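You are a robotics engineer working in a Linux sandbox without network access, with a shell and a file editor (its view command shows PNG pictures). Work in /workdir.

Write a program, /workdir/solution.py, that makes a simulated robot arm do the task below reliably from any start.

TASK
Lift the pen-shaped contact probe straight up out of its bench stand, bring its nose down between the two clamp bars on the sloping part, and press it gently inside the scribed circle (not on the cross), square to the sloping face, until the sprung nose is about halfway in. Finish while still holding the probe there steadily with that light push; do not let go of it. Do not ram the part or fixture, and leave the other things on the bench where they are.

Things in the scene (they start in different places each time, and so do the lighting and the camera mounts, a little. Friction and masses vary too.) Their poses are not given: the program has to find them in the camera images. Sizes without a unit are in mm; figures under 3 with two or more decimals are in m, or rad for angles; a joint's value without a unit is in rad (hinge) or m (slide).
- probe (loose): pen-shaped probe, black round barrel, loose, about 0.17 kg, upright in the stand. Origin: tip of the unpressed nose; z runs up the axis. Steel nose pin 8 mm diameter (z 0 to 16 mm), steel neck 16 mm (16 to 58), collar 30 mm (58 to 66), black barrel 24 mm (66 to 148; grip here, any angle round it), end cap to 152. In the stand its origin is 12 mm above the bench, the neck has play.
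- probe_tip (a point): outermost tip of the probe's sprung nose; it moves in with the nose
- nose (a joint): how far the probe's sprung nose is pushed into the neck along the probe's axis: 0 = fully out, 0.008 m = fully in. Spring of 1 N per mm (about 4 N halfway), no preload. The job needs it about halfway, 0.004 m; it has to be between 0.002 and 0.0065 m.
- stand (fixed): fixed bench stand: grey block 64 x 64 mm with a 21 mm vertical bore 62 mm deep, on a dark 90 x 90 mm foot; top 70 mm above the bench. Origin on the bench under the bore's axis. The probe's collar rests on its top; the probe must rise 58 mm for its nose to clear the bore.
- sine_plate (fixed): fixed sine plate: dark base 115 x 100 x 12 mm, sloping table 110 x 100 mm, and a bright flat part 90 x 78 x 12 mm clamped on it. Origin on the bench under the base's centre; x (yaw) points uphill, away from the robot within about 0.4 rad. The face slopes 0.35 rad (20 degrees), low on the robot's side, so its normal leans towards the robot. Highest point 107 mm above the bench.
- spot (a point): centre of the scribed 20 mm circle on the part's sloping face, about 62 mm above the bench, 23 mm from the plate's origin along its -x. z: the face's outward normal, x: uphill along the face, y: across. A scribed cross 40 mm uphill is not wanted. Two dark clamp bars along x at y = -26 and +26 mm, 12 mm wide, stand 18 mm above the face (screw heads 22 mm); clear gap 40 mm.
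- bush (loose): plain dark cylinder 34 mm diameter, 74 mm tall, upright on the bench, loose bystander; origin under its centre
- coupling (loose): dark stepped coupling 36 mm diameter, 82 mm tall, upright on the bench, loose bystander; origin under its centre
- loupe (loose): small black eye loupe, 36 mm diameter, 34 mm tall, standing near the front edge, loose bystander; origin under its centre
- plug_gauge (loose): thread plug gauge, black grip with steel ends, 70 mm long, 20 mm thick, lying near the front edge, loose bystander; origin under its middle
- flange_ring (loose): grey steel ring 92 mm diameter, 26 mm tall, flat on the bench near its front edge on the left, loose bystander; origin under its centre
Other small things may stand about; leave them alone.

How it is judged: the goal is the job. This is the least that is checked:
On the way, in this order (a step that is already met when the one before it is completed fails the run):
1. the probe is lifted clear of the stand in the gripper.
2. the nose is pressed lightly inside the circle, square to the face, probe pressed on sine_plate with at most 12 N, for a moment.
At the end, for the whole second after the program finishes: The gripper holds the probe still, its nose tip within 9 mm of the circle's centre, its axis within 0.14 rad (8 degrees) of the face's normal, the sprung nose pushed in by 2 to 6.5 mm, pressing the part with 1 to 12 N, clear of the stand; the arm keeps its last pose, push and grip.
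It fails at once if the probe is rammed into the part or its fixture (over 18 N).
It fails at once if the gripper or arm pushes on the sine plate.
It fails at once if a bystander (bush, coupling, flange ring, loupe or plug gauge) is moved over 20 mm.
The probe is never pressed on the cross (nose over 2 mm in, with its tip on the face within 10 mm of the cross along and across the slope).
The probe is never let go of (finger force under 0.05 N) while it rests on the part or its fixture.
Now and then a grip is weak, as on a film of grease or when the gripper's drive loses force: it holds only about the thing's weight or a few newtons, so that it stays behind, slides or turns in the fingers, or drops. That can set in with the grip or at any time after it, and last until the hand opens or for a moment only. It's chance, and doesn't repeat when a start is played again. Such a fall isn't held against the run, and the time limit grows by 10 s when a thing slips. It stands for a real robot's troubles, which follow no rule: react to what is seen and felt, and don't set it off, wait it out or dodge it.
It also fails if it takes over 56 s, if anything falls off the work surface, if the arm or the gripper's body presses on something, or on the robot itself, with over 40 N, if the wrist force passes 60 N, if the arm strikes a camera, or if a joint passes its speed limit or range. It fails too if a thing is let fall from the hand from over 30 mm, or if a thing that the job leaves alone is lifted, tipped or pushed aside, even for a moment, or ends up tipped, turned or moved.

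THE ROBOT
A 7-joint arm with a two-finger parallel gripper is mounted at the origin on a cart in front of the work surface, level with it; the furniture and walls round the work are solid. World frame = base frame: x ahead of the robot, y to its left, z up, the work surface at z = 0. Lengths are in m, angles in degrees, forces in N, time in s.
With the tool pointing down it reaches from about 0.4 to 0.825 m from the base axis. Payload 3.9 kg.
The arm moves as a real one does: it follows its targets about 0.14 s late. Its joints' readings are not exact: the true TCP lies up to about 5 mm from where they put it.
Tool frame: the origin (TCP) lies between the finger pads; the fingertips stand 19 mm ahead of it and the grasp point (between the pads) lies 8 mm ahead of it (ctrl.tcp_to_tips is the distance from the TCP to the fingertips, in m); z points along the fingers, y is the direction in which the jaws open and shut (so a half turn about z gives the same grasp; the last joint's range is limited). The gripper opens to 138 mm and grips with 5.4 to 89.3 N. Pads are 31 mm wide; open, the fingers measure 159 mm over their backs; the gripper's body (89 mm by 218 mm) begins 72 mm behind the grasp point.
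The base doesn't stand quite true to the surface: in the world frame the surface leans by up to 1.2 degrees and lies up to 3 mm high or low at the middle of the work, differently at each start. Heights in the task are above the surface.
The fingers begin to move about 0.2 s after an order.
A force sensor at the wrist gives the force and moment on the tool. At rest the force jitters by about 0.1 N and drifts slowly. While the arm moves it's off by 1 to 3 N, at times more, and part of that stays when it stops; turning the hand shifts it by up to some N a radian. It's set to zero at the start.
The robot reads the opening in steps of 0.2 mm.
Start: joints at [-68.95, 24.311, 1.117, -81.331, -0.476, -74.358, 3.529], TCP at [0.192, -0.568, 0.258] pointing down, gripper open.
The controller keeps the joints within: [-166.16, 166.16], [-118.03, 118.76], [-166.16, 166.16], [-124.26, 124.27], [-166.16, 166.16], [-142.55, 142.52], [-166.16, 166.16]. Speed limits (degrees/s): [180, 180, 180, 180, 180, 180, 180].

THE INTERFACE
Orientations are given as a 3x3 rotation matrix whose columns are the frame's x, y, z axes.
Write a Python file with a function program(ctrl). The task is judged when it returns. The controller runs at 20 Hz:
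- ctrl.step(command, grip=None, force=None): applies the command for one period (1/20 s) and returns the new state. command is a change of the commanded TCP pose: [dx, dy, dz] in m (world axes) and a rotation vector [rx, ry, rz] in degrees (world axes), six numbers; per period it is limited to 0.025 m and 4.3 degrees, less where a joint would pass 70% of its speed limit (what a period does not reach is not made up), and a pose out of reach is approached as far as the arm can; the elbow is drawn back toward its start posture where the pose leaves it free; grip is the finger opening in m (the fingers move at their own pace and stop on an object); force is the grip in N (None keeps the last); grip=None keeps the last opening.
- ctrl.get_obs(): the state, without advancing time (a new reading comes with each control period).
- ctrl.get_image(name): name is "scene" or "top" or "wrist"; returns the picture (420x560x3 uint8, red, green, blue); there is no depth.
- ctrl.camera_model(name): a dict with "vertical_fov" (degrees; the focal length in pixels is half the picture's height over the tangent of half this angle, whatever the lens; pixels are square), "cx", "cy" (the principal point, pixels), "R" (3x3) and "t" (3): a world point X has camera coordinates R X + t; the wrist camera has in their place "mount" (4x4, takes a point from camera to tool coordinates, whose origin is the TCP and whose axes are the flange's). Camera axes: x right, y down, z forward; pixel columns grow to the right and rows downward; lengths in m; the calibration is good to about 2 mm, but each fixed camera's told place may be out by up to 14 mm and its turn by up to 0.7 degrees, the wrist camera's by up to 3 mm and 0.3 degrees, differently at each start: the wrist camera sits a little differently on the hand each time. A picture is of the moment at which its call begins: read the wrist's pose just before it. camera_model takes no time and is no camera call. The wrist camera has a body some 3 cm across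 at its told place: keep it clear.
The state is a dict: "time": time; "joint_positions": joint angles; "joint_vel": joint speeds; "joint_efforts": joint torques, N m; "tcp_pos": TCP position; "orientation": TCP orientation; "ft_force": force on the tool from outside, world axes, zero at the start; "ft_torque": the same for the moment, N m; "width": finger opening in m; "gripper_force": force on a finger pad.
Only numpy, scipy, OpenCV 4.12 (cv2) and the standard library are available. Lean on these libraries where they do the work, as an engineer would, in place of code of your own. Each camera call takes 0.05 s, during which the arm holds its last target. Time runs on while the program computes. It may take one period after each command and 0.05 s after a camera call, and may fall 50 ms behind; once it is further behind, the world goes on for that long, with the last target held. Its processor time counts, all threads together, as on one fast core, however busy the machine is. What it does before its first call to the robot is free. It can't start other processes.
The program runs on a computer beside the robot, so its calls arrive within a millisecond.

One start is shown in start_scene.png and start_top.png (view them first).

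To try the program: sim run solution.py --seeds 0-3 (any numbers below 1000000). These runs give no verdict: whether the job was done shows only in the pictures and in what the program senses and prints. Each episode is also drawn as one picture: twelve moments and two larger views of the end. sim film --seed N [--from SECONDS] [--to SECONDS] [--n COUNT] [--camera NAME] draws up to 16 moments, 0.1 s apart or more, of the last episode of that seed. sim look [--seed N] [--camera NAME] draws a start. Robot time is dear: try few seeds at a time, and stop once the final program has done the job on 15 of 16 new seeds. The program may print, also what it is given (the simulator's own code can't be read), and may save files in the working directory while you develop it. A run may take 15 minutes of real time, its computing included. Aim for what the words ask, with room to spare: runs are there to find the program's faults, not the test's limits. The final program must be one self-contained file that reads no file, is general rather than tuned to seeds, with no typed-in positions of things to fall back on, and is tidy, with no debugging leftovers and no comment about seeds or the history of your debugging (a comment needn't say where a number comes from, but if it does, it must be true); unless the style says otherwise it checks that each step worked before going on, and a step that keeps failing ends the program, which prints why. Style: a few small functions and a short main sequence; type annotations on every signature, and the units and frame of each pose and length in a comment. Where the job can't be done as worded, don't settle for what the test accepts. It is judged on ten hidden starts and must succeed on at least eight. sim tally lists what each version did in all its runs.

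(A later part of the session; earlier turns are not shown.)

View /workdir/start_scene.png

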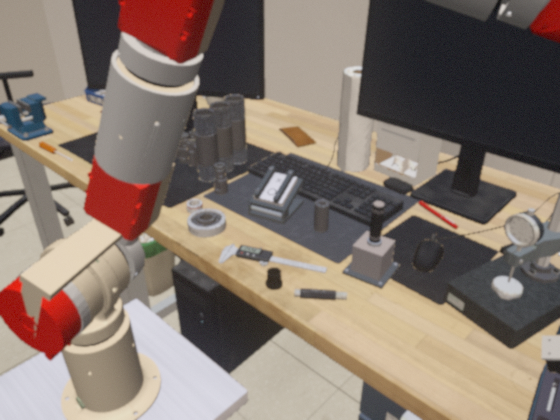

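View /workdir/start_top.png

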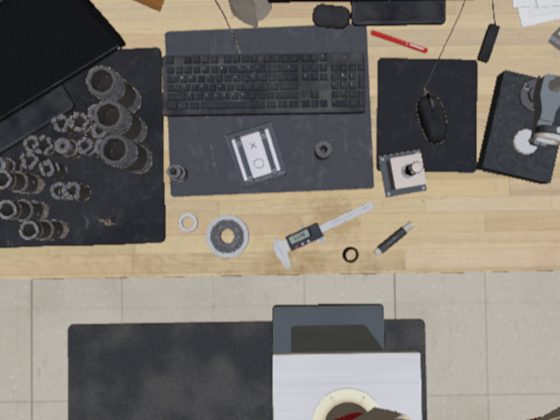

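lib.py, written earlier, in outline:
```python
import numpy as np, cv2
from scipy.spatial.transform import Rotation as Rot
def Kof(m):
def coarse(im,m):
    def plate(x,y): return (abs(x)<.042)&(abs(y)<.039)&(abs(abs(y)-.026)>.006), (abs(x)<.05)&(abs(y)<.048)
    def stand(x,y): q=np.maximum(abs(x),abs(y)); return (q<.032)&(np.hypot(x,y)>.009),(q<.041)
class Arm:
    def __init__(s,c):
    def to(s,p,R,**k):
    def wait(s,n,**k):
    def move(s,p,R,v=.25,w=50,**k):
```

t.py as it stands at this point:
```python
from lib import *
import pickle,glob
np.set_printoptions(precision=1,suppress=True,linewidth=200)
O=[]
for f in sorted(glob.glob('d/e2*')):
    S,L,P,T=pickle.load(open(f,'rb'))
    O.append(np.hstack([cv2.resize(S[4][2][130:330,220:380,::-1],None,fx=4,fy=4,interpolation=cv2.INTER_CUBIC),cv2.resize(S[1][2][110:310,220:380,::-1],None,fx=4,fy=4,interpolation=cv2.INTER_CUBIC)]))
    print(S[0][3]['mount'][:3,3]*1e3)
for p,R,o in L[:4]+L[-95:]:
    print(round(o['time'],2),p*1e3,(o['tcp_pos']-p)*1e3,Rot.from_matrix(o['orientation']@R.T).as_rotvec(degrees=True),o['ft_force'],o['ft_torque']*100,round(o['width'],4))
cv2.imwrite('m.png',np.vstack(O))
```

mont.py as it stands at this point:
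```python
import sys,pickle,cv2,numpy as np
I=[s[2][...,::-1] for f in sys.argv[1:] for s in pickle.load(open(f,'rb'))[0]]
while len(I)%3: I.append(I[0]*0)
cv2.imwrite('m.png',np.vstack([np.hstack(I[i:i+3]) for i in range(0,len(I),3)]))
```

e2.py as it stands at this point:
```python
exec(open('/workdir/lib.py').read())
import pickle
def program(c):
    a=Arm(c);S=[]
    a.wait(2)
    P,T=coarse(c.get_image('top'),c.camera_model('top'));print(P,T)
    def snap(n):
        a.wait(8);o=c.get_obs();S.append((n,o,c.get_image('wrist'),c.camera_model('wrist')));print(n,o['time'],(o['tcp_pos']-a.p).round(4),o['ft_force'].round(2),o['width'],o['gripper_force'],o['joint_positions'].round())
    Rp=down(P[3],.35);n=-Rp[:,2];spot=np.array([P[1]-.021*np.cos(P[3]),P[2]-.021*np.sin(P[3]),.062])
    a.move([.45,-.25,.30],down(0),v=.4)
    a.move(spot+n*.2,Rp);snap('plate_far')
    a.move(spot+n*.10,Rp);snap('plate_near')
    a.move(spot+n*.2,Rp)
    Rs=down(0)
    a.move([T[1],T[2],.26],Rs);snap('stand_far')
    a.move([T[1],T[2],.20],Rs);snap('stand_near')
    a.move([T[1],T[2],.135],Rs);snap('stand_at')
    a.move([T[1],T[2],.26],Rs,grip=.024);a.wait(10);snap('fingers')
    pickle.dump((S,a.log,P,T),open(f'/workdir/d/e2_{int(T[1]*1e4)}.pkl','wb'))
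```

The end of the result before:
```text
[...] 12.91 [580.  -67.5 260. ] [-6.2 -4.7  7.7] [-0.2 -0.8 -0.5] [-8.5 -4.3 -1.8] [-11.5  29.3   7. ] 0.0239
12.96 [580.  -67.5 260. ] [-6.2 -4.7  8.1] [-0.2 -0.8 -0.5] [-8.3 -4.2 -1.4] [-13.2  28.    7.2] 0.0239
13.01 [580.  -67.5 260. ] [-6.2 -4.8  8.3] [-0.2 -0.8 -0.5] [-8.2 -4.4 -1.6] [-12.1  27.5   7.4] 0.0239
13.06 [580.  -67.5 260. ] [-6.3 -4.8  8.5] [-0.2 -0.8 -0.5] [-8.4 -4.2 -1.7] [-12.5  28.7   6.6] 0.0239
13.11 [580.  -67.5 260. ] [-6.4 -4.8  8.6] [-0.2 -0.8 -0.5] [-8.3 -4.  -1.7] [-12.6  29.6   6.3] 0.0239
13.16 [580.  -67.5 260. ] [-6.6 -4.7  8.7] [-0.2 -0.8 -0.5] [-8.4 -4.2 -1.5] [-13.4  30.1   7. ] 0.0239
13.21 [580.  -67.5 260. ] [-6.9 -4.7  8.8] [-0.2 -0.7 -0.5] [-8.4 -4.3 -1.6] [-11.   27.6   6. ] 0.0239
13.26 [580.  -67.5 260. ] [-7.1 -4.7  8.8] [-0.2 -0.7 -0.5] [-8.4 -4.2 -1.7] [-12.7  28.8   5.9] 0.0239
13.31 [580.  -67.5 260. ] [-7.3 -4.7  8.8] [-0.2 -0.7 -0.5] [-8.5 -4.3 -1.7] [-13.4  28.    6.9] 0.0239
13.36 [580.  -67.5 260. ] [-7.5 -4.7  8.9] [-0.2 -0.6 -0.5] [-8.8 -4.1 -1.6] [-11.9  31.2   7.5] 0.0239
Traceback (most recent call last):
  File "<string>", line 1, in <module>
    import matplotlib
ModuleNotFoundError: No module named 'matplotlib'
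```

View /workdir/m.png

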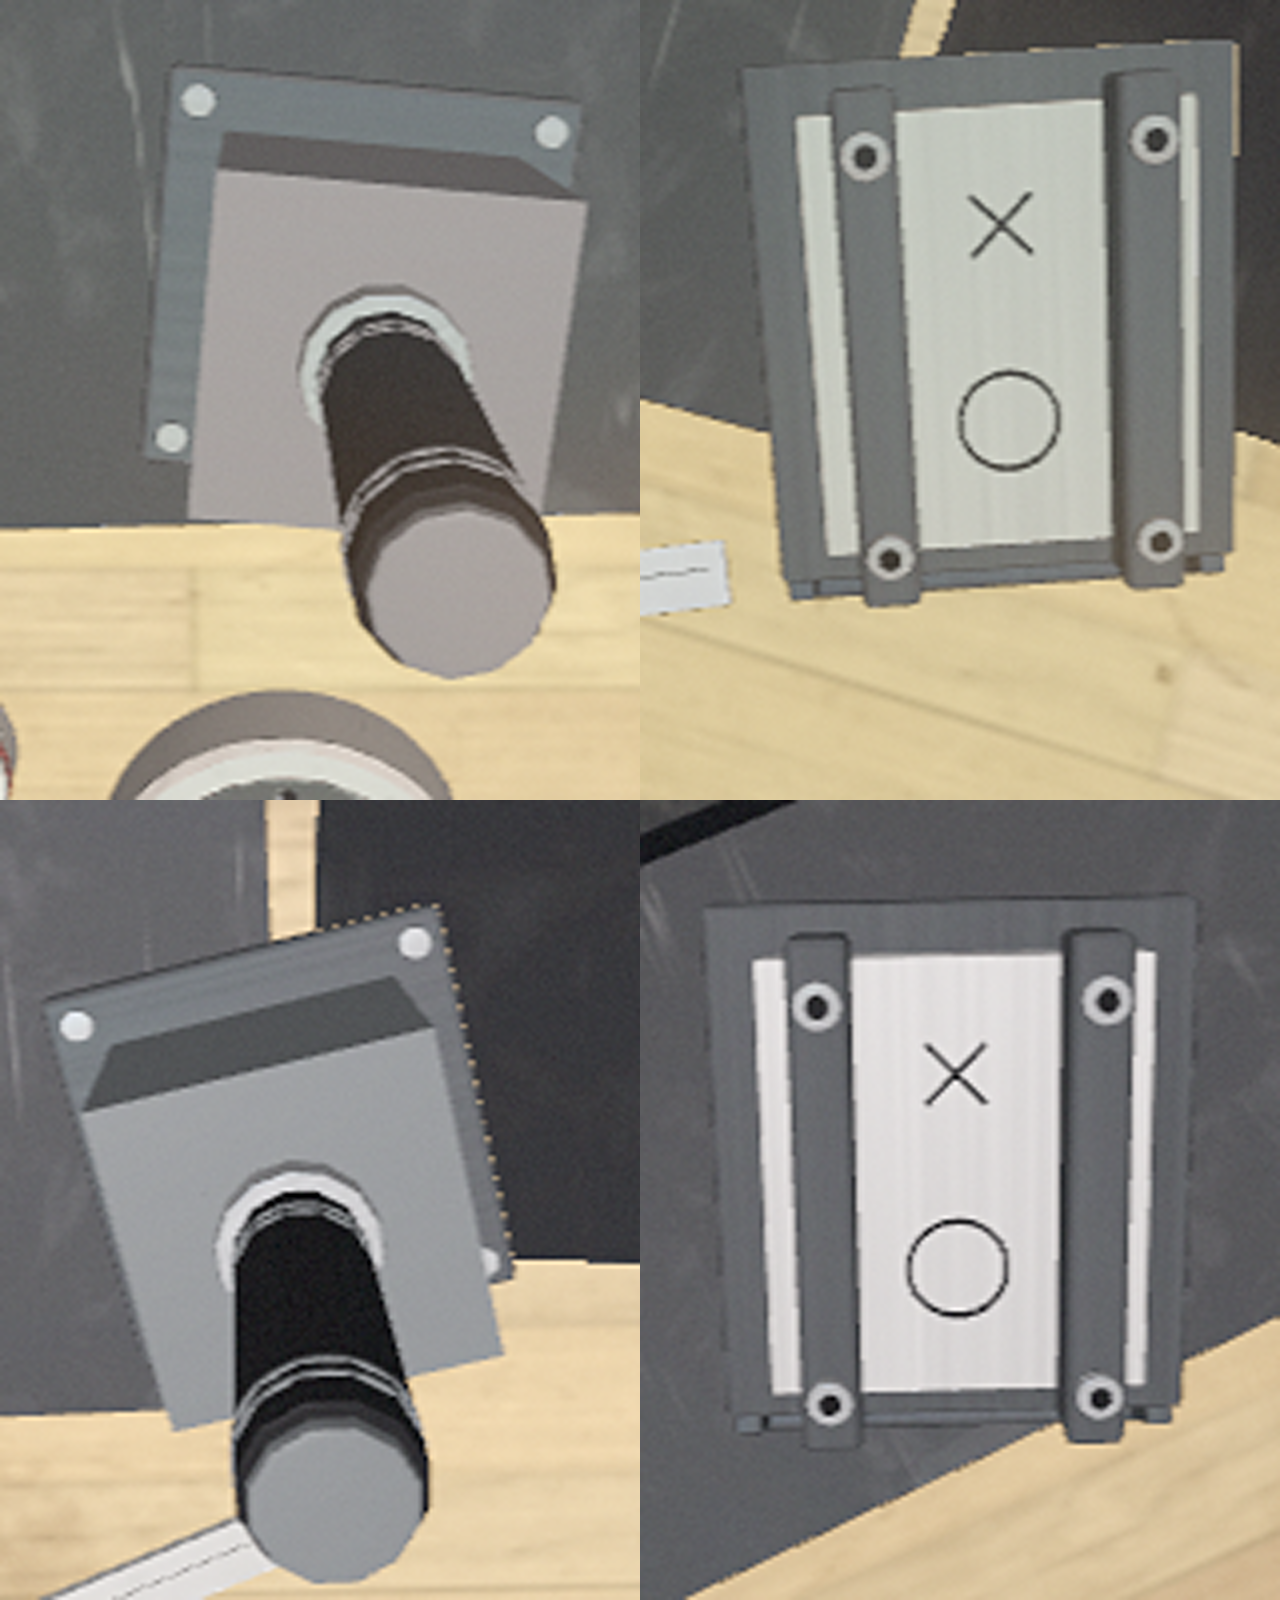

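```bash
cd /workdir; cat >> lib.py <<'E'
from scipy.optimize import minimize
from scipy.ndimage import map_coordinates
def wview(o,im,m):
    T=np.eye(4);T[:3,:3]=o['orientation'];T[:3,3]=o['tcp_pos']
    return cv2.cvtColor(im,cv2.COLOR_RGB2GRAY).astype('f4'),Kof(m)@np.linalg.inv(T@m['mount'])[:3]
def proj(P,X):
    q=X@P[:,:3].T+P[:,3];return q[...,:2]/q[...,2:]
def samp(g,P,X):
    q=proj(P,X);return map_coordinates(g,[q[...,1],q[...,0]],order=1,mode='nearest')
def patch(r,z,a,shade):
    r,z,a=[v.ravel() for v in np.meshgrid(r,z,np.radians(a))]
    return np.c_[r*np.cos(a)/1e3,r*np.sin(a)/1e3,z/1e3,np.full(len(r),shade)]
def ncc(v,s):
    v=v-v.mean(-1,keepdims=True);s=s-s.mean();return v@s/np.linalg.norm(s)/(np.linalg.norm(v,axis=-1)+1e-6)
M0=np.vstack([patch([13,14.2],[66],np.arange(-90,91,10),1),patch([12],np.arange(78,110,4),np.arange(-60,61,15),0),patch([12],[142,146],np.arange(-80,81,10),0),patch([4,8,10],[152],np.arange(0,360,15),.6)])
def probe0(g,P,xy):
    G=np.stack(np.meshgrid(np.arange(-.03,.03,.0015)+xy[0],np.arange(-.03,.03,.0015)+xy[1],[.012]),-1).reshape(-1,3)
    s=ncc(samp(cv2.GaussianBlur(g,(0,0),1),P,G[:,None]+M0[:,:3]),M0[:,3]);return G[s.argmax()],s.max()
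E
cat > t.py <<'E'
from lib import *
import pickle,glob
from scipy.optimize import least_squares
np.set_printoptions(precision=1,suppress=True,linewidth=200)
O=[]
for f in sorted(glob.glob('d/e2*')):
    S,L,P_,T=pickle.load(open(f,'rb'))
    for s in S[2:5]:
        g,P=wview(*s[1:]);p,sc=probe0(g,P,T[1:3]);print(p*1e3,sc)
    # stand top edges -> pose
    gr=np.hypot(cv2.Sobel(g,5,1,0),cv2.Sobel(g,5,0,1))
    t=np.linspace(-.03,.03,30);E=np.vstack([np.c_[t,t*0+.032],np.c_[t,t*0-.032],np.c_[t*0+.032,t],np.c_[t*0-.032,t]]);E=np.c_[E,E[:,0]*0+.07]
    x=np.r_[p[:2]*1e3,0,np.degrees(T[3])]
    for b in (3,1.5,.7):
        gb=cv2.GaussianBlur(np.minimum(gr,150),(0,0),b)
        x=minimize(lambda x:-samp(gb,P,Rot.from_euler('z',x[3],degrees=True).apply(E)+x[:3]/1e3).mean(),x,method='Powell',bounds=[(v-6,v+6) for v in x]).x
    print('stand',x)
    o=x[:3]/1e3+[0,0,.012]
    im=cv2.resize(s[2][130:330,220:380,::-1],None,fx=5,fy=5,interpolation=cv2.INTER_CUBIC)
    for r,z in((15,66),(15,58),(11,152),(12,148)):
        for q in proj(P,patch([r],[z],np.arange(0,360,10),0)[:,:3]+o): cv2.circle(im,tuple(((q-[220,130]+.5)*5).astype(int)),2,(0,0,255),-1)
    O.append(im)
    zs=np.arange(60,160,.5);v=np.array([samp(g,P,patch([12],[z],np.arange(-20,21,5),0)[:,:3]+o).mean() for z in zs]);print(dict(zip(zs.tolist(),v.astype(int).tolist())))
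cv2.imwrite('m.png',np.hstack(O))
E
python3 t.py
```

View /workdir/m.png

```text
[555. 233.  12.] 0.8470139439261161
[555. 233.  12.] 0.8454091269568889
[556.5 234.5  12. ] 0.8417344686801528
stand [555.7 233.6  -0.6  85.1]
{60.0: 197, 60.5: 197, 61.0: 197, 61.5: 198, 62.0: 198, 62.5: 198, 63.0: 199, 63.5: 200, 64.0: 200, 64.5: 200, 65.0: 199, 65.5: 194, 66.0: 178, 66.5: 163, 67.0: 143, 67.5: 122, 68.0: 100, 68.5: 86, 69.0: 72, 69.5: 63, 70.0: 56, 70.5: 55, 71.0: 64, 71.5: 76, 72.0: 90, 72.5: 105, 73.0: 120, 73.5: 125, 74.0: 127, 74.5: 126, 75.0: 122, 75.5: 117, 76.0: 119, 76.5: 123, 77.0: 127, 77.5: 132, 78.0: 131, 78.5: 118, 79.0: 104, 79.5: 89, 80.0: 74, 80.5: 65, 81.0: 62, 81.5: 58, 82.0: 57, 82.5: 57, 83.0: 57, 83.5: 57, 84.0: 58, 84.5: 58, 85.0: 58, 85.5: 58, 86.0: 58, 86.5: 58, 87.0: 58, 87.5: 58, 88.0: 58, 88.5: 58, 89.0: 58, 89.5: 58, 90.0: 58, 90.5: 58, 91.0: 58, 91.5: 58, 92.0: 58, 92.5: 58, 93.0: 59, 93.5: 59, 94.0: 59, 94.5: 59, 95.0: 59, 95.5: 58, 96.0: 58, 96.5: 58, 97.0: 58, 97.5: 58, 98.0: 58, 98.5: 58, 99.0: 58, 99.5: 58, 100.0: 58, 100.5: 58, 101.0: 59, 101.5: 59, 102.0: 59, 102.5: 59, 103.0: 59, 103.5: 58, 104.0: 58, 104.5: 58, 105.0: 57, 105.5: 57, 106.0: 58, 106.5: 58, 107.0: 59, 107.5: 59, 108.0: 59, 108.5: 59, 109.0: 59, 109.5: 59, 110.0: 59, 110.5: 59, 111.0: 59, 111.5: 59, 112.0: 60, 112.5: 60, 113.0: 59, 113.5: 59, 114.0: 59, 114.5: 58, 115.0: 58, 115.5: 58, 116.0: 58, 116.5: 58, 117.0: 58, 117.5: 59, 118.0: 59, 118.5: 59, 119.0: 60, 119.5: 60, 120.0: 60, 120.5: 60, 121.0: 60, 121.5: 59, 122.0: 59, 122.5: 59, 123.0: 59, 123.5: 59, 124.0: 59, 124.5: 59, 125.0: 59, 125.5: 59, 126.0: 59, 126.5: 59, 127.0: 59, 127.5: 59, 128.0: 59, 128.5: 59, 129.0: 58, 129.5: 58, 130.0: 61, 130.5: 68, 131.0: 81, 131.5: 101, 132.0: 125, 132.5: 140, 133.0: 139, 133.5: 120, 134.0: 94, 134.5: 81, 135.0: 82, 135.5: 101, 136.0: 127, 136.5: 143, 137.0: 139, 137.5: 112, 138.0: 82, 138.5: 65, 139.0: 58, 139.5: 59, 140.0: 60, 140.5: 61, 141.0: 61, 141.5: 60, 142.0: 61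, 142.5: 61, 143.0: 61, 143.5: 64, 144.0: 68, 144.5: 72, 145.0: 76, 145.5: 76, 146.0: 74, 146.5: 72, 147.0: 72, 147.5: 71, 148.0: 72, 148.5: 74, 149.0: 81, 149.5: 92, 150.0: 104, 150.5: 111, 151.0: 118, 151.5: 130, 152.0: 146, 152.5: 159, 153.0: 166, 153.5: 169, 154.0: 169, 154.5: 168, 155.0: 166, 155.5: 166, 156.0: 166, 156.5: 166, 157.0: 165, 157.5: 165, 158.0: 165, 158.5: 166, 159.0: 166, 159.5: 165}
[568. -72.  12.] 0.8947895883298828
[568. -72.  12.] 0.8956146078078806
[568. -72.  12.] 0.8765918842803302
stand [569.  -72.    2.4  13.5]
{60.0: 214, 60.5: 214, 61.0: 213, 61.5: 212, 62.0: 212, 62.5: 212, 63.0: 212, 63.5: 213, 64.0: 213, 64.5: 213, 65.0: 211, 65.5: 208, 66.0: 200, 66.5: 188, 67.0: 166, 67.5: 129, 68.0: 92, 68.5: 58, 69.0: 32, 69.5: 22, 70.0: 19, 70.5: 18, 71.0: 20, 71.5: 26, 72.0: 39, 72.5: 54, 73.0: 69, 73.5: 84, 74.0: 93, 74.5: 99, 75.0: 101, 75.5: 99, 76.0: 96, 76.5: 94, 77.0: 94, 77.5: 96, 78.0: 99, 78.5: 98, 79.0: 96, 79.5: 91, 80.0: 79, 80.5: 63, 81.0: 46, 81.5: 31, 82.0: 23, 82.5: 23, 83.0: 23, 83.5: 24, 84.0: 24, 84.5: 24, 85.0: 24, 85.5: 24, 86.0: 24, 86.5: 25, 87.0: 25, 87.5: 26, 88.0: 26, 88.5: 26, 89.0: 25, 89.5: 25, 90.0: 24, 90.5: 24, 91.0: 24, 91.5: 24, 92.0: 24, 92.5: 24, 93.0: 23, 93.5: 24, 94.0: 24, 94.5: 25, 95.0: 25, 95.5: 25, 96.0: 25, 96.5: 25, 97.0: 25, 97.5: 25, 98.0: 25, 98.5: 25, 99.0: 25, 99.5: 26, 100.0: 26, 100.5: 25, 101.0: 25, 101.5: 24, 102.0: 25, 102.5: 26, 103.0: 26, 103.5: 26, 104.0: 26, 104.5: 25, 105.0: 24, 105.5: 25, 106.0: 25, 106.5: 25, 107.0: 25, 107.5: 25, 108.0: 25, 108.5: 25, 109.0: 25, 109.5: 25, 110.0: 25, 110.5: 25, 111.0: 26, 111.5: 26, 112.0: 26, 112.5: 26, 113.0: 26, 113.5: 25, 114.0: 25, 114.5: 24, 115.0: 24, 115.5: 24, 116.0: 24, 116.5: 25, 117.0: 25, 117.5: 25, 118.0: 24, 118.5: 24, 119.0: 25, 119.5: 26, 120.0: 26, 120.5: 26, 121.0: 26, 121.5: 26, 122.0: 26, 122.5: 26, 123.0: 26, 123.5: 25, 124.0: 25, 124.5: 26, 125.0: 26, 125.5: 26, 126.0: 26, 126.5: 25, 127.0: 25, 127.5: 25, 128.0: 26, 128.5: 25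, 129.0: 25, 129.5: 25, 130.0: 26, 130.5: 26, 131.0: 25, 131.5: 25, 132.0: 25, 132.5: 25, 133.0: 27, 133.5: 34, 134.0: 45, 134.5: 63, 135.0: 83, 135.5: 100, 136.0: 101, 136.5: 95, 137.0: 76, 137.5: 53, 138.0: 47, 138.5: 62, 139.0: 84, 139.5: 105, 140.0: 114, 140.5: 87, 141.0: 58, 141.5: 45, 142.0: 35, 142.5: 27, 143.0: 24, 143.5: 25, 144.0: 25, 144.5: 26, 145.0: 26, 145.5: 26, 146.0: 27, 146.5: 29, 147.0: 35, 147.5: 41, 148.0: 49, 148.5: 53, 149.0: 51, 149.5: 50, 150.0: 51, 150.5: 54, 151.0: 61, 151.5: 68, 152.0: 77, 152.5: 85, 153.0: 93, 153.5: 107, 154.0: 122, 154.5: 135, 155.0: 147, 155.5: 152, 156.0: 156, 156.5: 159, 157.0: 158, 157.5: 157, 158.0: 156, 158.5: 156, 159.0: 155, 159.5: 156}
```

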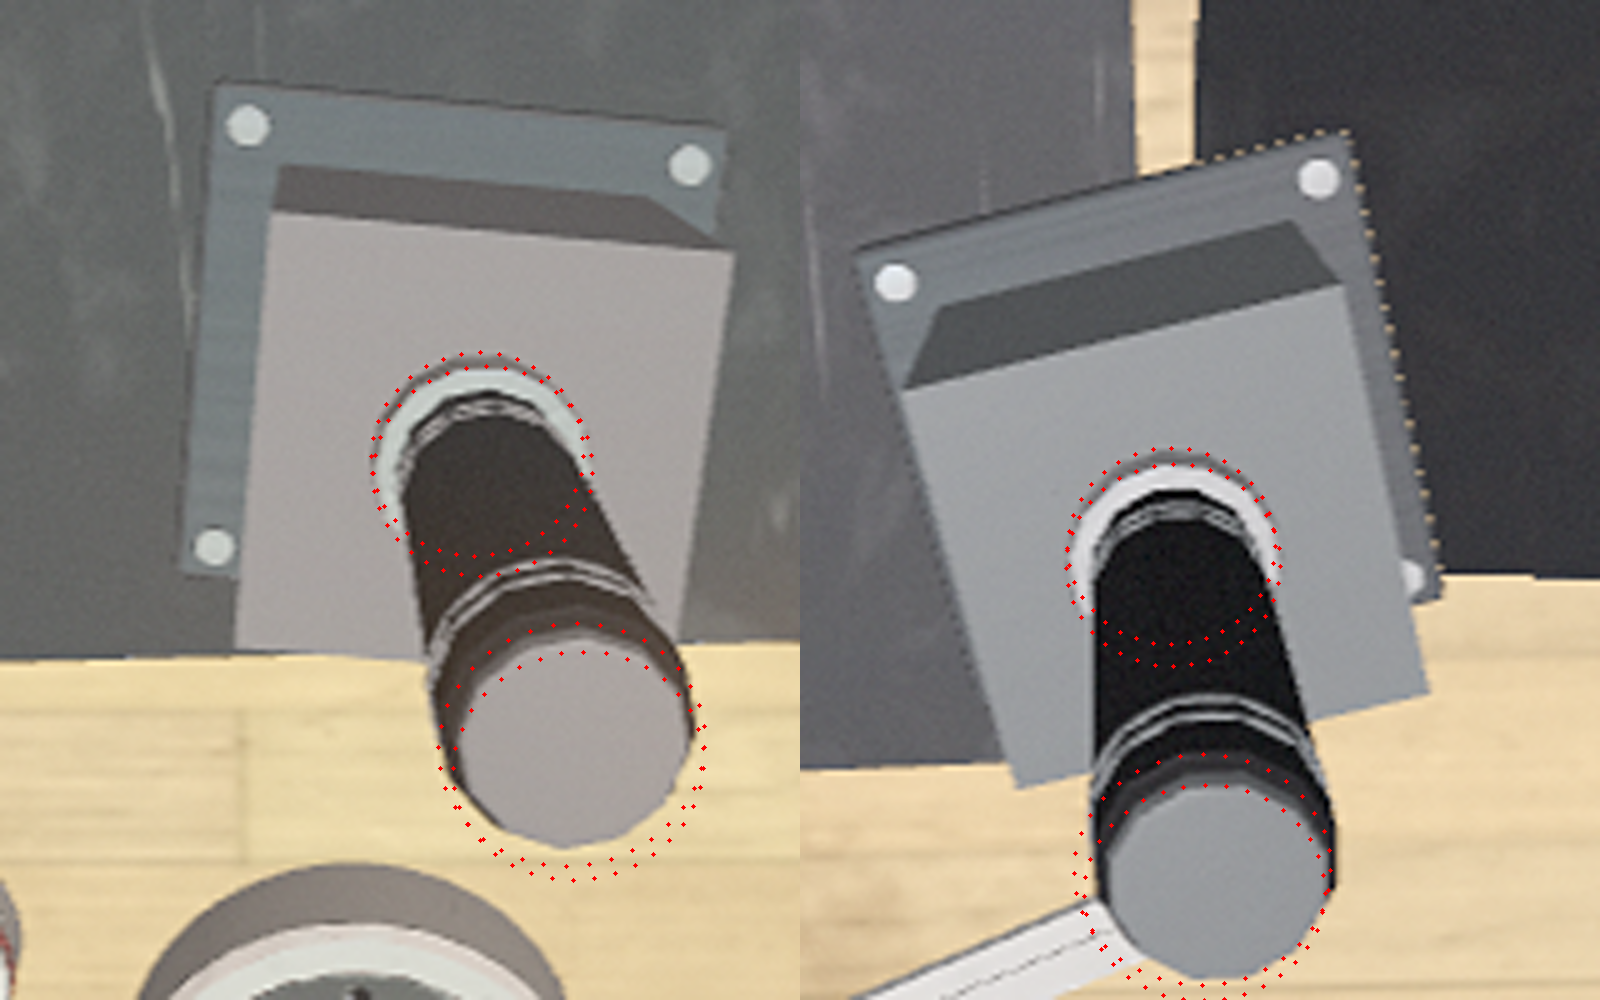

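```bash
cd /workdir; cat >> lib.py <<'E'
def flat(x,y,z,shade):
    x,y=[v.ravel() for v in np.meshgrid(x,y)];return np.c_[x/1e3,y/1e3,x*0+z/1e3,np.full(len(x),shade)]
A=np.arange(0,360,12)
MP=np.vstack([patch([10],[0],A,0),patch([7.5,12.5],[0],A,1),patch([0,2,4,6],[0],[45,135,225,315],0)+[.04,0,0,0],patch([4,7],[0],[0,90,180,270],1)+[.04,0,0,0],
 flat([-24,64],np.arange(-15,16,3),0,1),flat([-26,66],np.arange(-15,16,3),0,0),flat(np.arange(-10,51,5),[-26,26],18,0),flat(np.arange(-20,61,5),[-16,16],0,1)])
def plate0(g,P,xy,yaw):
    def X(x): return Rot.from_euler('ZY',[x[3]/50,-.35]).apply(MP[:,:3])+x[:3]/1e3
    G=np.stack(np.meshgrid(np.arange(-.03,.03,.0015)+xy[0],np.arange(-.03,.03,.0015)+xy[1],[.062]),-1).reshape(-1,3)
    s=ncc(samp(cv2.GaussianBlur(g,(0,0),2),P,G[:,None]+X(np.r_[0,0,0,yaw*50])),MP[:,3]);x=np.r_[G[s.argmax()]*1e3,yaw*50]
    for b in (1.5,.7):
        gb=cv2.GaussianBlur(g,(0,0),b)
        r=minimize(lambda x:-ncc(samp(gb,P,X(x)),MP[:,3]),x,method='Nelder-Mead',options=dict(initial_simplex=x+np.vstack([np.zeros(4),np.eye(4)*1.5]),xatol=.05,fatol=1e-4));x=r.x
    return x[:3]/1e3,x[3]/50,-r.fun
def trim(a,n=12):
    a.wait(5)
    for _ in range(n):
        a.o=a.c.step(.2*np.r_[a.p-a.o['tcp_pos'],Rot.from_matrix(a.R@a.o['orientation'].T).as_rotvec(degrees=True)]);a.log.append((a.p,a.R,a.o))
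E
cat > t.py <<'E'
from lib import *
import pickle,glob
for f in sorted(glob.glob('d/e2*')):
    S,L,P_,T=pickle.load(open(f,'rb'))
    for s in S[:2]:
        print(plate0(*wview(*s[1:]),P_[1:3]-.021*np.array([np.cos(P_[3]),np.sin(P_[3])]),P_[3]))
E
python3 t.py
cat > e3.py <<'E'
exec(open('/workdir/lib.py').read())
import pickle
def program(c):
    a=Arm(c);S=[]
    a.wait(2)
    P,T=coarse(c.get_image('top'),c.camera_model('top'));print(P,T)
    def snap(n):
        o=c.get_obs();S.append((n,o,c.get_image('wrist'),c.camera_model('wrist')));print(n,len(a.log),o['time'],(o['tcp_pos']-a.p).round(4),o['ft_force'].round(2),o['width'],o['gripper_force'],o['joint_positions'].round());return wview(*S[-1][1:])
    Rp=down(P[3],.35);n=-Rp[:,2];spot=np.array([P[1]-.021*np.cos(P[3]),P[2]-.021*np.sin(P[3]),.062])
    a.move([.45,-.25,.30],down(0),v=.4,grip=.07)
    a.move(spot+n*.13,Rp);trim(a)
    spot,yaw,sc=plate0(*snap('plate'),spot,P[3]);print(spot,yaw,sc)
    Rp=down(yaw,.35);n=-Rp[:,2]
    Rs=down(yaw)
    a.move(a.p+[0,0,.04],Rp)
    a.move([T[1],T[2],.22],Rs);trim(a)
    p,sc=probe0(*snap('stand'),T[1:3]);print(p,sc)
    a.move(p+[0,0,.108],Rs,v=.1);trim(a);snap('at')
    a.wait(20,grip=0,force=30);snap('grip')
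    a.move(a.p+[0,0,.02],Rs,v=.05);a.wait(5);snap('lift1')
    a.move(a.p+[0,0,.1],Rs,v=.1);a.wait(5);snap('lift2')
    a.move(spot+n*.17,Rp,v=.2);a.wait(5);snap('over')
    a.move(spot+n*.120,Rp,v=.1);trim(a);a.wait(10);snap('near');f0=np.mean([l[2]['ft_force'] for l in a.log[-6:]],0)
    for i in range(100):
        a.to(a.p-n*.0003,Rp)
        if (a.o['ft_force']-f0)@n>4: break
    a.wait(30);snap('press')
    for p,R,o in a.log[-(i+45):]: print(round(o['time'],2),round((p-spot)@n*1e3,2),((o['tcp_pos']-spot)@R*1e3).round(2),((o['ft_force']-f0)@R).round(2),o['gripper_force'])
    pickle.dump((S,a.log,P,T),open(f'/workdir/d/e3_{int(T[1]*1e4)}.pkl','wb'))
E
sim run e3.py --seeds 5; python3 mont.py d/e3*
```

View /workdir/m.png

```text
(array([ 0.51476281, -0.11559269,  0.05683167]), np.float64(0.3597731917086228), np.float64(0.8799749008507177))
(array([ 0.51471026, -0.11556574,  0.05894277]), np.float64(0.36308033937895884), np.float64(0.9133567494440507))
(array([0.53991474, 0.18526733, 0.06214875]), np.float64(-0.38421931024197414), np.float64(0.8567061916487958))
(array([0.5392308 , 0.18530466, 0.06377597]), np.float64(-0.38183852074932384), np.float64(0.9164622258246936))
seed 5: ran (24.29 s, 0.14 s of it while the program computed)
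  peaks (forces smoothed over 0.04 s; joint_speed as a share of its limit): {'wrist_N': 3.51, 'joint_speed': 0.54}
  printed:
    [ 0.88900405  0.515      -0.1075     -0.2         0.60325623] [0.90892857 0.575      0.2225     1.04       0.55250198]
    plate 87 4.5417 [-0.0024  0.0019 -0.0035] [-3.78 -1.81 -1.52] 0.070028 0.0 [   2.    4.   -9. -124.   -2.  -32.    6.]
    [ 0.50005534 -0.11092121  0.05385081] -0.175847449509087 0.8753405811914329
    stand 155 7.9917 [-0.0003 -0.0008 -0.001 ] [-1.61 -2.35 -0.42] 0.070028 0.0 [ 21.  27.   5. -83.  -2. -71.  36.]
    [0.5735 0.2165 0.012 ] 0.8302075377115395
    at 203 10.4417 [0.0015 0.0007 0.0007] [-2.13 -1.79  0.23] 0.070028 0.0 [ 23.  32.   2. -90.  -1. -58.  35.]
    grip 223 11.4917 [0.0036 0.0016 0.0022] [-2.08 -2.42  1.62] 0.023452 29.985634423792362 [ 23.  32.   1. -90.  -1. -58.  35.]
    lift1 240 12.3917 [0.0033 0.0015 0.0015] [-1.79 -2.59 -1.64] 0.023452 29.984389040619135 [ 23.  31.   1. -88.  -1. -60.  34.]
    lift2 276 14.2417 [0.0033 0.0016 0.0019] [-1.8  -2.4  -1.55] 0.023452 29.984555700793862 [ 23.  26.   2. -80.  -1. -73.  34.]
    over 335 17.2417 [0.0034 0.0017 0.0023] [-3.89 -1.96 -3.28] 0.023452 29.98414546251297 [   8.    2.  -16. -120.    0.  -37.    2.]
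    near 377 19.3917 [-0.0003  0.0003 -0.0003] [-3.72 -2.11 -2.92] 0.023452 29.984289268031716 [   7.    8.  -16. -122.    4.  -30.   -2.]
    press 447 22.9417 [-0.0005 -0.     -0.0002] [-5.23 -1.08  1.28] 0.023452 29.98950820416212 [   7.   10.  -16. -123.    5.  -28.   -3.]
    18.74 120.0 [ 6.0000e-02  9.0000e-02 -1.1988e+02] [-0.12  0.04 -0.1 ] 29.98410550877452
    18.79 120.0 [-7.0000e-02  5.0000e-02 -1.1985e+02] [ 0.23 -0.1   0.06] 29.984304690733552
    18.84 120.0 [-1.2000e-01 -1.0000e-02 -1.1983e+02] [-0.02 -0.02  0.03] 29.98403364792466
    18.89 120.0 [-1.1000e-01 -9.0000e-02 -1.1985e+02] [-0.16 -0.19 -0.12] 29.984259149059653
    18.94 120.0 [-8.0000e-02 -1.5000e-01 -1.1986e+02] [ 0.17 -0.15  0.05] 29.984211567789316
    18.99 120.0 [-9.0000e-02 -1.9000e-01 -1.1986e+02] [-0.11  0.18  0.1 ] 29.984288150444627
    19.04 120.0 [-8.0000e-02 -2.2000e-01 -1.1986e+02] [ 0.   -0.06 -0.02] 29.984356239438057
    19.09 120.0 [-7.0000e-02 -2.5000e-01 -1.1987e+02] [-0.04 -0.06  0.  ] 29.984062844887376
    19.14 120.0 [-8.0000e-02 -2.6000e-01 -1.1986e+02] [-0.   -0.01 -0.07] 29.984298292547464
    19.19 120.0 [-7.0000e-02 -2.7000e-01 -1.1987e+02] [-0.15 -0.03 -0.05] 29.98416476882994
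    19.24 120.0 [  -0.19   -0.28 -119.88] [ 0.24 -0.25  0.05] 29.984367275610566
    19.29 120.0 [  -0.42   -0.28 -119.85] [-0.16  0.09  0.1 ] 29.98435772024095
    19.34 120.0 [  -0.4    -0.29 -119.88] [-0.03  0.2   0.05] 29.984269039705396
    19.39 120.0 [  -0.43   -0.29 -119.87] [ 0.1  0.  -0.1] 29.984289268031716
    19.49 119.7 [  -0.52   -0.29 -119.87] [ 0.01  0.01 -0.15] 29.984472608193755
    19.54 119.4 [  -0.53   -0.29 -119.87] [ 0.18  0.   -0.01] 29.984201956540346
    19.59 119.1 [  -0.56   -0.28 -119.78] [ 0.29 -0.1  -0.39] 29.98431047424674
    19.64 118.8 [  -0.72   -0.28 -119.5 ] [ 0.2  -0.31  0.06] 29.98442944139242
    19.69 118.5 [  -0.91   -0.25 -119.23] [-0.11 -0.11 -0.06] 29.98425990343094
    19.74 118.2 [  -0.95   -0.25 -118.98] [ 0.47 -0.12 -0.14] 29.984205449
    19.79 117.9 [  -1.19   -0.24 -118.7 ] [ 0.25 -0.32 -0.21] 29.98405440710485
    19.84 117.6 [  -1.16   -0.2  -118.41] [-0.22  0.05  0.01] 29.98417653143406
    19.89 117.3 [  -0.69   -0.29 -118.16] [ 0.13 -0.07  0.07] 29.98428152874112
    19.94 117.0 [  -0.48   -0.45 -117.86] [0.29 0.12 0.17] 29.984141187742352
    19.99 116.7 [  -0.62   -0.54 -117.47] [ 0.51  0.36 -0.2 ] 29.984127720817924
    20.04 116.4 [  -1.17   -0.65 -117.02] [-0.23  0.18  0.03] 29.984412314370275
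    20.09 116.1 [  -1.25   -0.75 -116.67] [-0.33  0.3   0.04] 29.98404012992978
    20.14 115.8 [  -0.99   -0.83 -116.4 ] [-0.07 -0.01  0.06] 29.984085587784648
    20.19 115.5 [  -0.84   -0.78 -116.13] [ 0.11 -0.06 -0.14] 29.984315391629934
    20.24 115.2 [  -0.79   -0.68 -115.85] [-0.36 -0.05  0.12] 29.984037084504962
    20.29 114.9 [  -0.66   -0.61 -115.58] [-0.3  -0.1   0.11] 29.984387727454305
    20.34 114.6 [  -0.54   -0.5  -115.31] [0.11 0.06 0.04] 29.984369287267327
    20.39 114.3 [  -0.48   -0.42 -115.02] [ 0.05  0.   -0.12] 29.984136912971735
    20.44 114.0 [  -0.38   -0.34 -114.75] [-0.14  0.    0.02] 29.984151469543576
    20.49 113.7 [  -0.28   -0.28 -114.48] [ 0.09 -0.02 -0.06] 29.984116265550256
    20.54 113.4 [  -0.21   -0.22 -114.2 ] [ 0.15 -0.04 -0.14] 29.984198436141014
    20.59 113.1 [  -0.23   -0.17 -113.86] [ 0.72 -0.16  0.01] 29.984150240197778
    20.64 112.8 [  -0.87   -0.12 -113.42] [-0.33  0.31  0.2 ] 29.984406838193536
    20.69 112.5 [-1.1600e+00 -9.0000e-02 -1.1305e+02] [-0.26  0.43  0.33] 29.984006015583873
    20.74 112.2 [-9.800e-01 -7.000e-02 -1.128e+02] [ 0.04  0.39 -0.31] 29.984114672988653
    20.79 111.9 [-8.6000e-01 -5.0000e-02 -1.1255e+02] [-0.12  0.06 -0.65] 29.98420363292098
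    20.84 111.6 [-8.4000e-01 -4.0000e-02 -1.1227e+02] [-0.08 -0.07 -0.8 ] 29.984192736446857
    20.89 111.3 [-7.9000e-01 -4.0000e-02 -1.1201e+02] [-0.28 -0.   -1.29] 29.984061419963837
    20.94 111.0 [-7.5000e-01 -3.0000e-02 -1.1174e+02] [-0.19 -0.04 -1.61] 29.984522396698594
    20.99 110.7 [-6.5000e-01 -2.0000e-02 -1.1147e+02] [-0.26  0.18 -1.96] 29.984934395179152
    21.04 110.4 [-5.800e-01 -2.000e-02 -1.112e+02] [-0.39  0.21 -2.27] 29.98488281853497
    21.09 110.1 [-5.2000e-01 -1.0000e-02 -1.1093e+02] [-0.38  0.06 -2.21] 29.985019750893116
    21.14 109.8 [  -0.45   -0.   -110.65] [-0.35  0.01 -2.64] 29.985269475728273
    21.19 109.5 [  -0.38   -0.   -110.38] [-0.33  0.02 -2.87] 29.985408950597048
    21.24 109.2 [-3.100e-01  1.000e-02 -1.101e+02] [-0.15 -0.22 -3.08] 29.98545717447996
    21.29 108.9 [-4.3000e-01  3.0000e-02 -1.0974e+02] [ 0.01 -0.19 -3.3 ] 29.9859812669456
    21.34 108.6 [-4.6000e-01  4.0000e-02 -1.0941e+02] [ 0.32 -0.5  -3.84] 29.986242949962616
    21.39 108.3 [-4.7000e-01  5.0000e-02 -1.0912e+02] [ 0.31 -0.52 -3.97] 29.98689042404294
    21.44 108.0 [-4.6000e-01  5.0000e-02 -1.0883e+02] [ 0.02 -0.3  -4.05] 29.986638128757477
    21.49 108.0 [-4.7000e-01  6.0000e-02 -1.0854e+02] [-0.25 -0.42 -4.62] 29.98673966154456
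    21.54 108.0 [-4.7000e-01  6.0000e-02 -1.0831e+02] [-0.05 -0.56 -4.55] 29.987221900373697
    21.59 108.0 [-4.6000e-01  7.0000e-02 -1.0818e+02] [-0.1  -0.44 -4.62] 29.987649712711573
    21.64 108.0 [-4.7000e-01  7.0000e-02 -1.0811e+02] [-0.16 -0.52 -4.95] 29.98807417228818
    21.69 108.0 [-4.7000e-01  8.0000e-02 -1.0808e+02] [ 0.   -0.63 -4.76] 29.987930674105883
    21.74 108.0 [-4.7000e-01  8.0000e-02 -1.0806e+02] [-0.12 -0.54 -4.71] 29.98794263228774
    21.79 108.0 [-4.8000e-01  8.0000e-02 -1.0804e+02] [ 0.1  -0.56 -4.72] 29.988042768090963
    21.84 108.0 [-4.8000e-01  9.0000e-02 -1.0803e+02] [-0.09 -0.74 -5.  ] 29.988085571676493
    21.89 108.0 [-4.8000e-01  9.0000e-02 -1.0802e+02] [ 0.01 -0.72 -4.88] 29.98831892386079
    21.94 108.0 [-4.9000e-01  9.0000e-02 -1.0801e+02] [ 0.15 -0.68 -4.75] 29.988411404192448
    21.99 108.0 [-5.00e-01  9.00e-02 -1.08e+02] [-0.04 -0.67 -5.2 ] 29.98869303613901
    22.04 108.0 [-5.0000e-01  9.0000e-02 -1.0799e+02] [ 0.16 -0.64 -4.87] 29.988708570599556
    22.09 108.0 [-5.0000e-01  1.0000e-01 -1.0799e+02] [ 0.19 -0.89 -4.66] 29.98872611671686
    22.14 108.0 [-5.1000e-01  1.0000e-01 -1.0798e+02] [-0.01 -0.77 -5.08] 29.98899193480611
    22.19 108.0 [-5.1000e-01  1.0000e-01 -1.0798e+02] [ 0.03 -0.75 -4.85] 29.988941084593534
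    22.24 108.0 [-5.1000e-01  1.0000e-01 -1.0798e+02] [ 0.12 -0.73 -4.75] 29.988877773284912
    22.29 108.0 [-5.1000e-01  1.0000e-01 -1.0797e+02] [-0.05 -0.92 -4.91] 29.98900881037116
    22.34 108.0 [-5.2000e-01  1.0000e-01 -1.0797e+02] [-0.18 -0.63 -4.82] 29.98929049819708
    22.39 108.0 [-5.2000e-01  1.0000e-01 -1.0797e+02] [ 0.17 -0.79 -4.92] 29.988949187099934
    22.44 108.0 [-5.2000e-01  1.0000e-01 -1.0797e+02] [ 0.22 -0.79 -5.03] 29.989140573889017
    22.49 108.0 [-5.2000e-01  1.0000e-01 -1.0797e+02] [ 0.13 -0.9  -5.08] 29.989181477576494
    22.54 108.0 [  -0.53    0.11 -107.96] [ 0.16 -0.84 -5.01] 29.989232886582613
    22.59 108.0 [-5.3000e-01  1.0000e-01 -1.0796e+02] [ 0.05 -0.78 -5.08] 29.989224281162024
    22.64 108.0 [  -0.53    0.11 -107.96] [-0.03 -0.71 -4.93] 29.989255238324404
    22.69 108.0 [  -0.53    0.11 -107.96] [ 0.05 -0.75 -4.93] 29.989253282546997
    22.74 108.0 [  -0.53    0.11 -107.96] [ 0.05 -0.81 -4.93] 29.989432487636805
    22.79 108.0 [  -0.53    0.11 -107.96] [ 0.14 -0.78 -4.92] 29.989268761128187
    22.84 108.0 [  -0.53    0.11 -107.96] [ 0.18 -0.93 -5.  ] 29.989641085267067
    22.89 108.0 [  -0.53    0.11 -107.96] [ 0.3  -1.   -4.94] 29.989512618631124
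    22.94 108.0 [  -0.54    0.11 -107.96] [-0.03 -0.75 -4.62] 29.98950820416212
seed 5 drawn, picture: /workdir/pics/film_12_5.png
1 run
```

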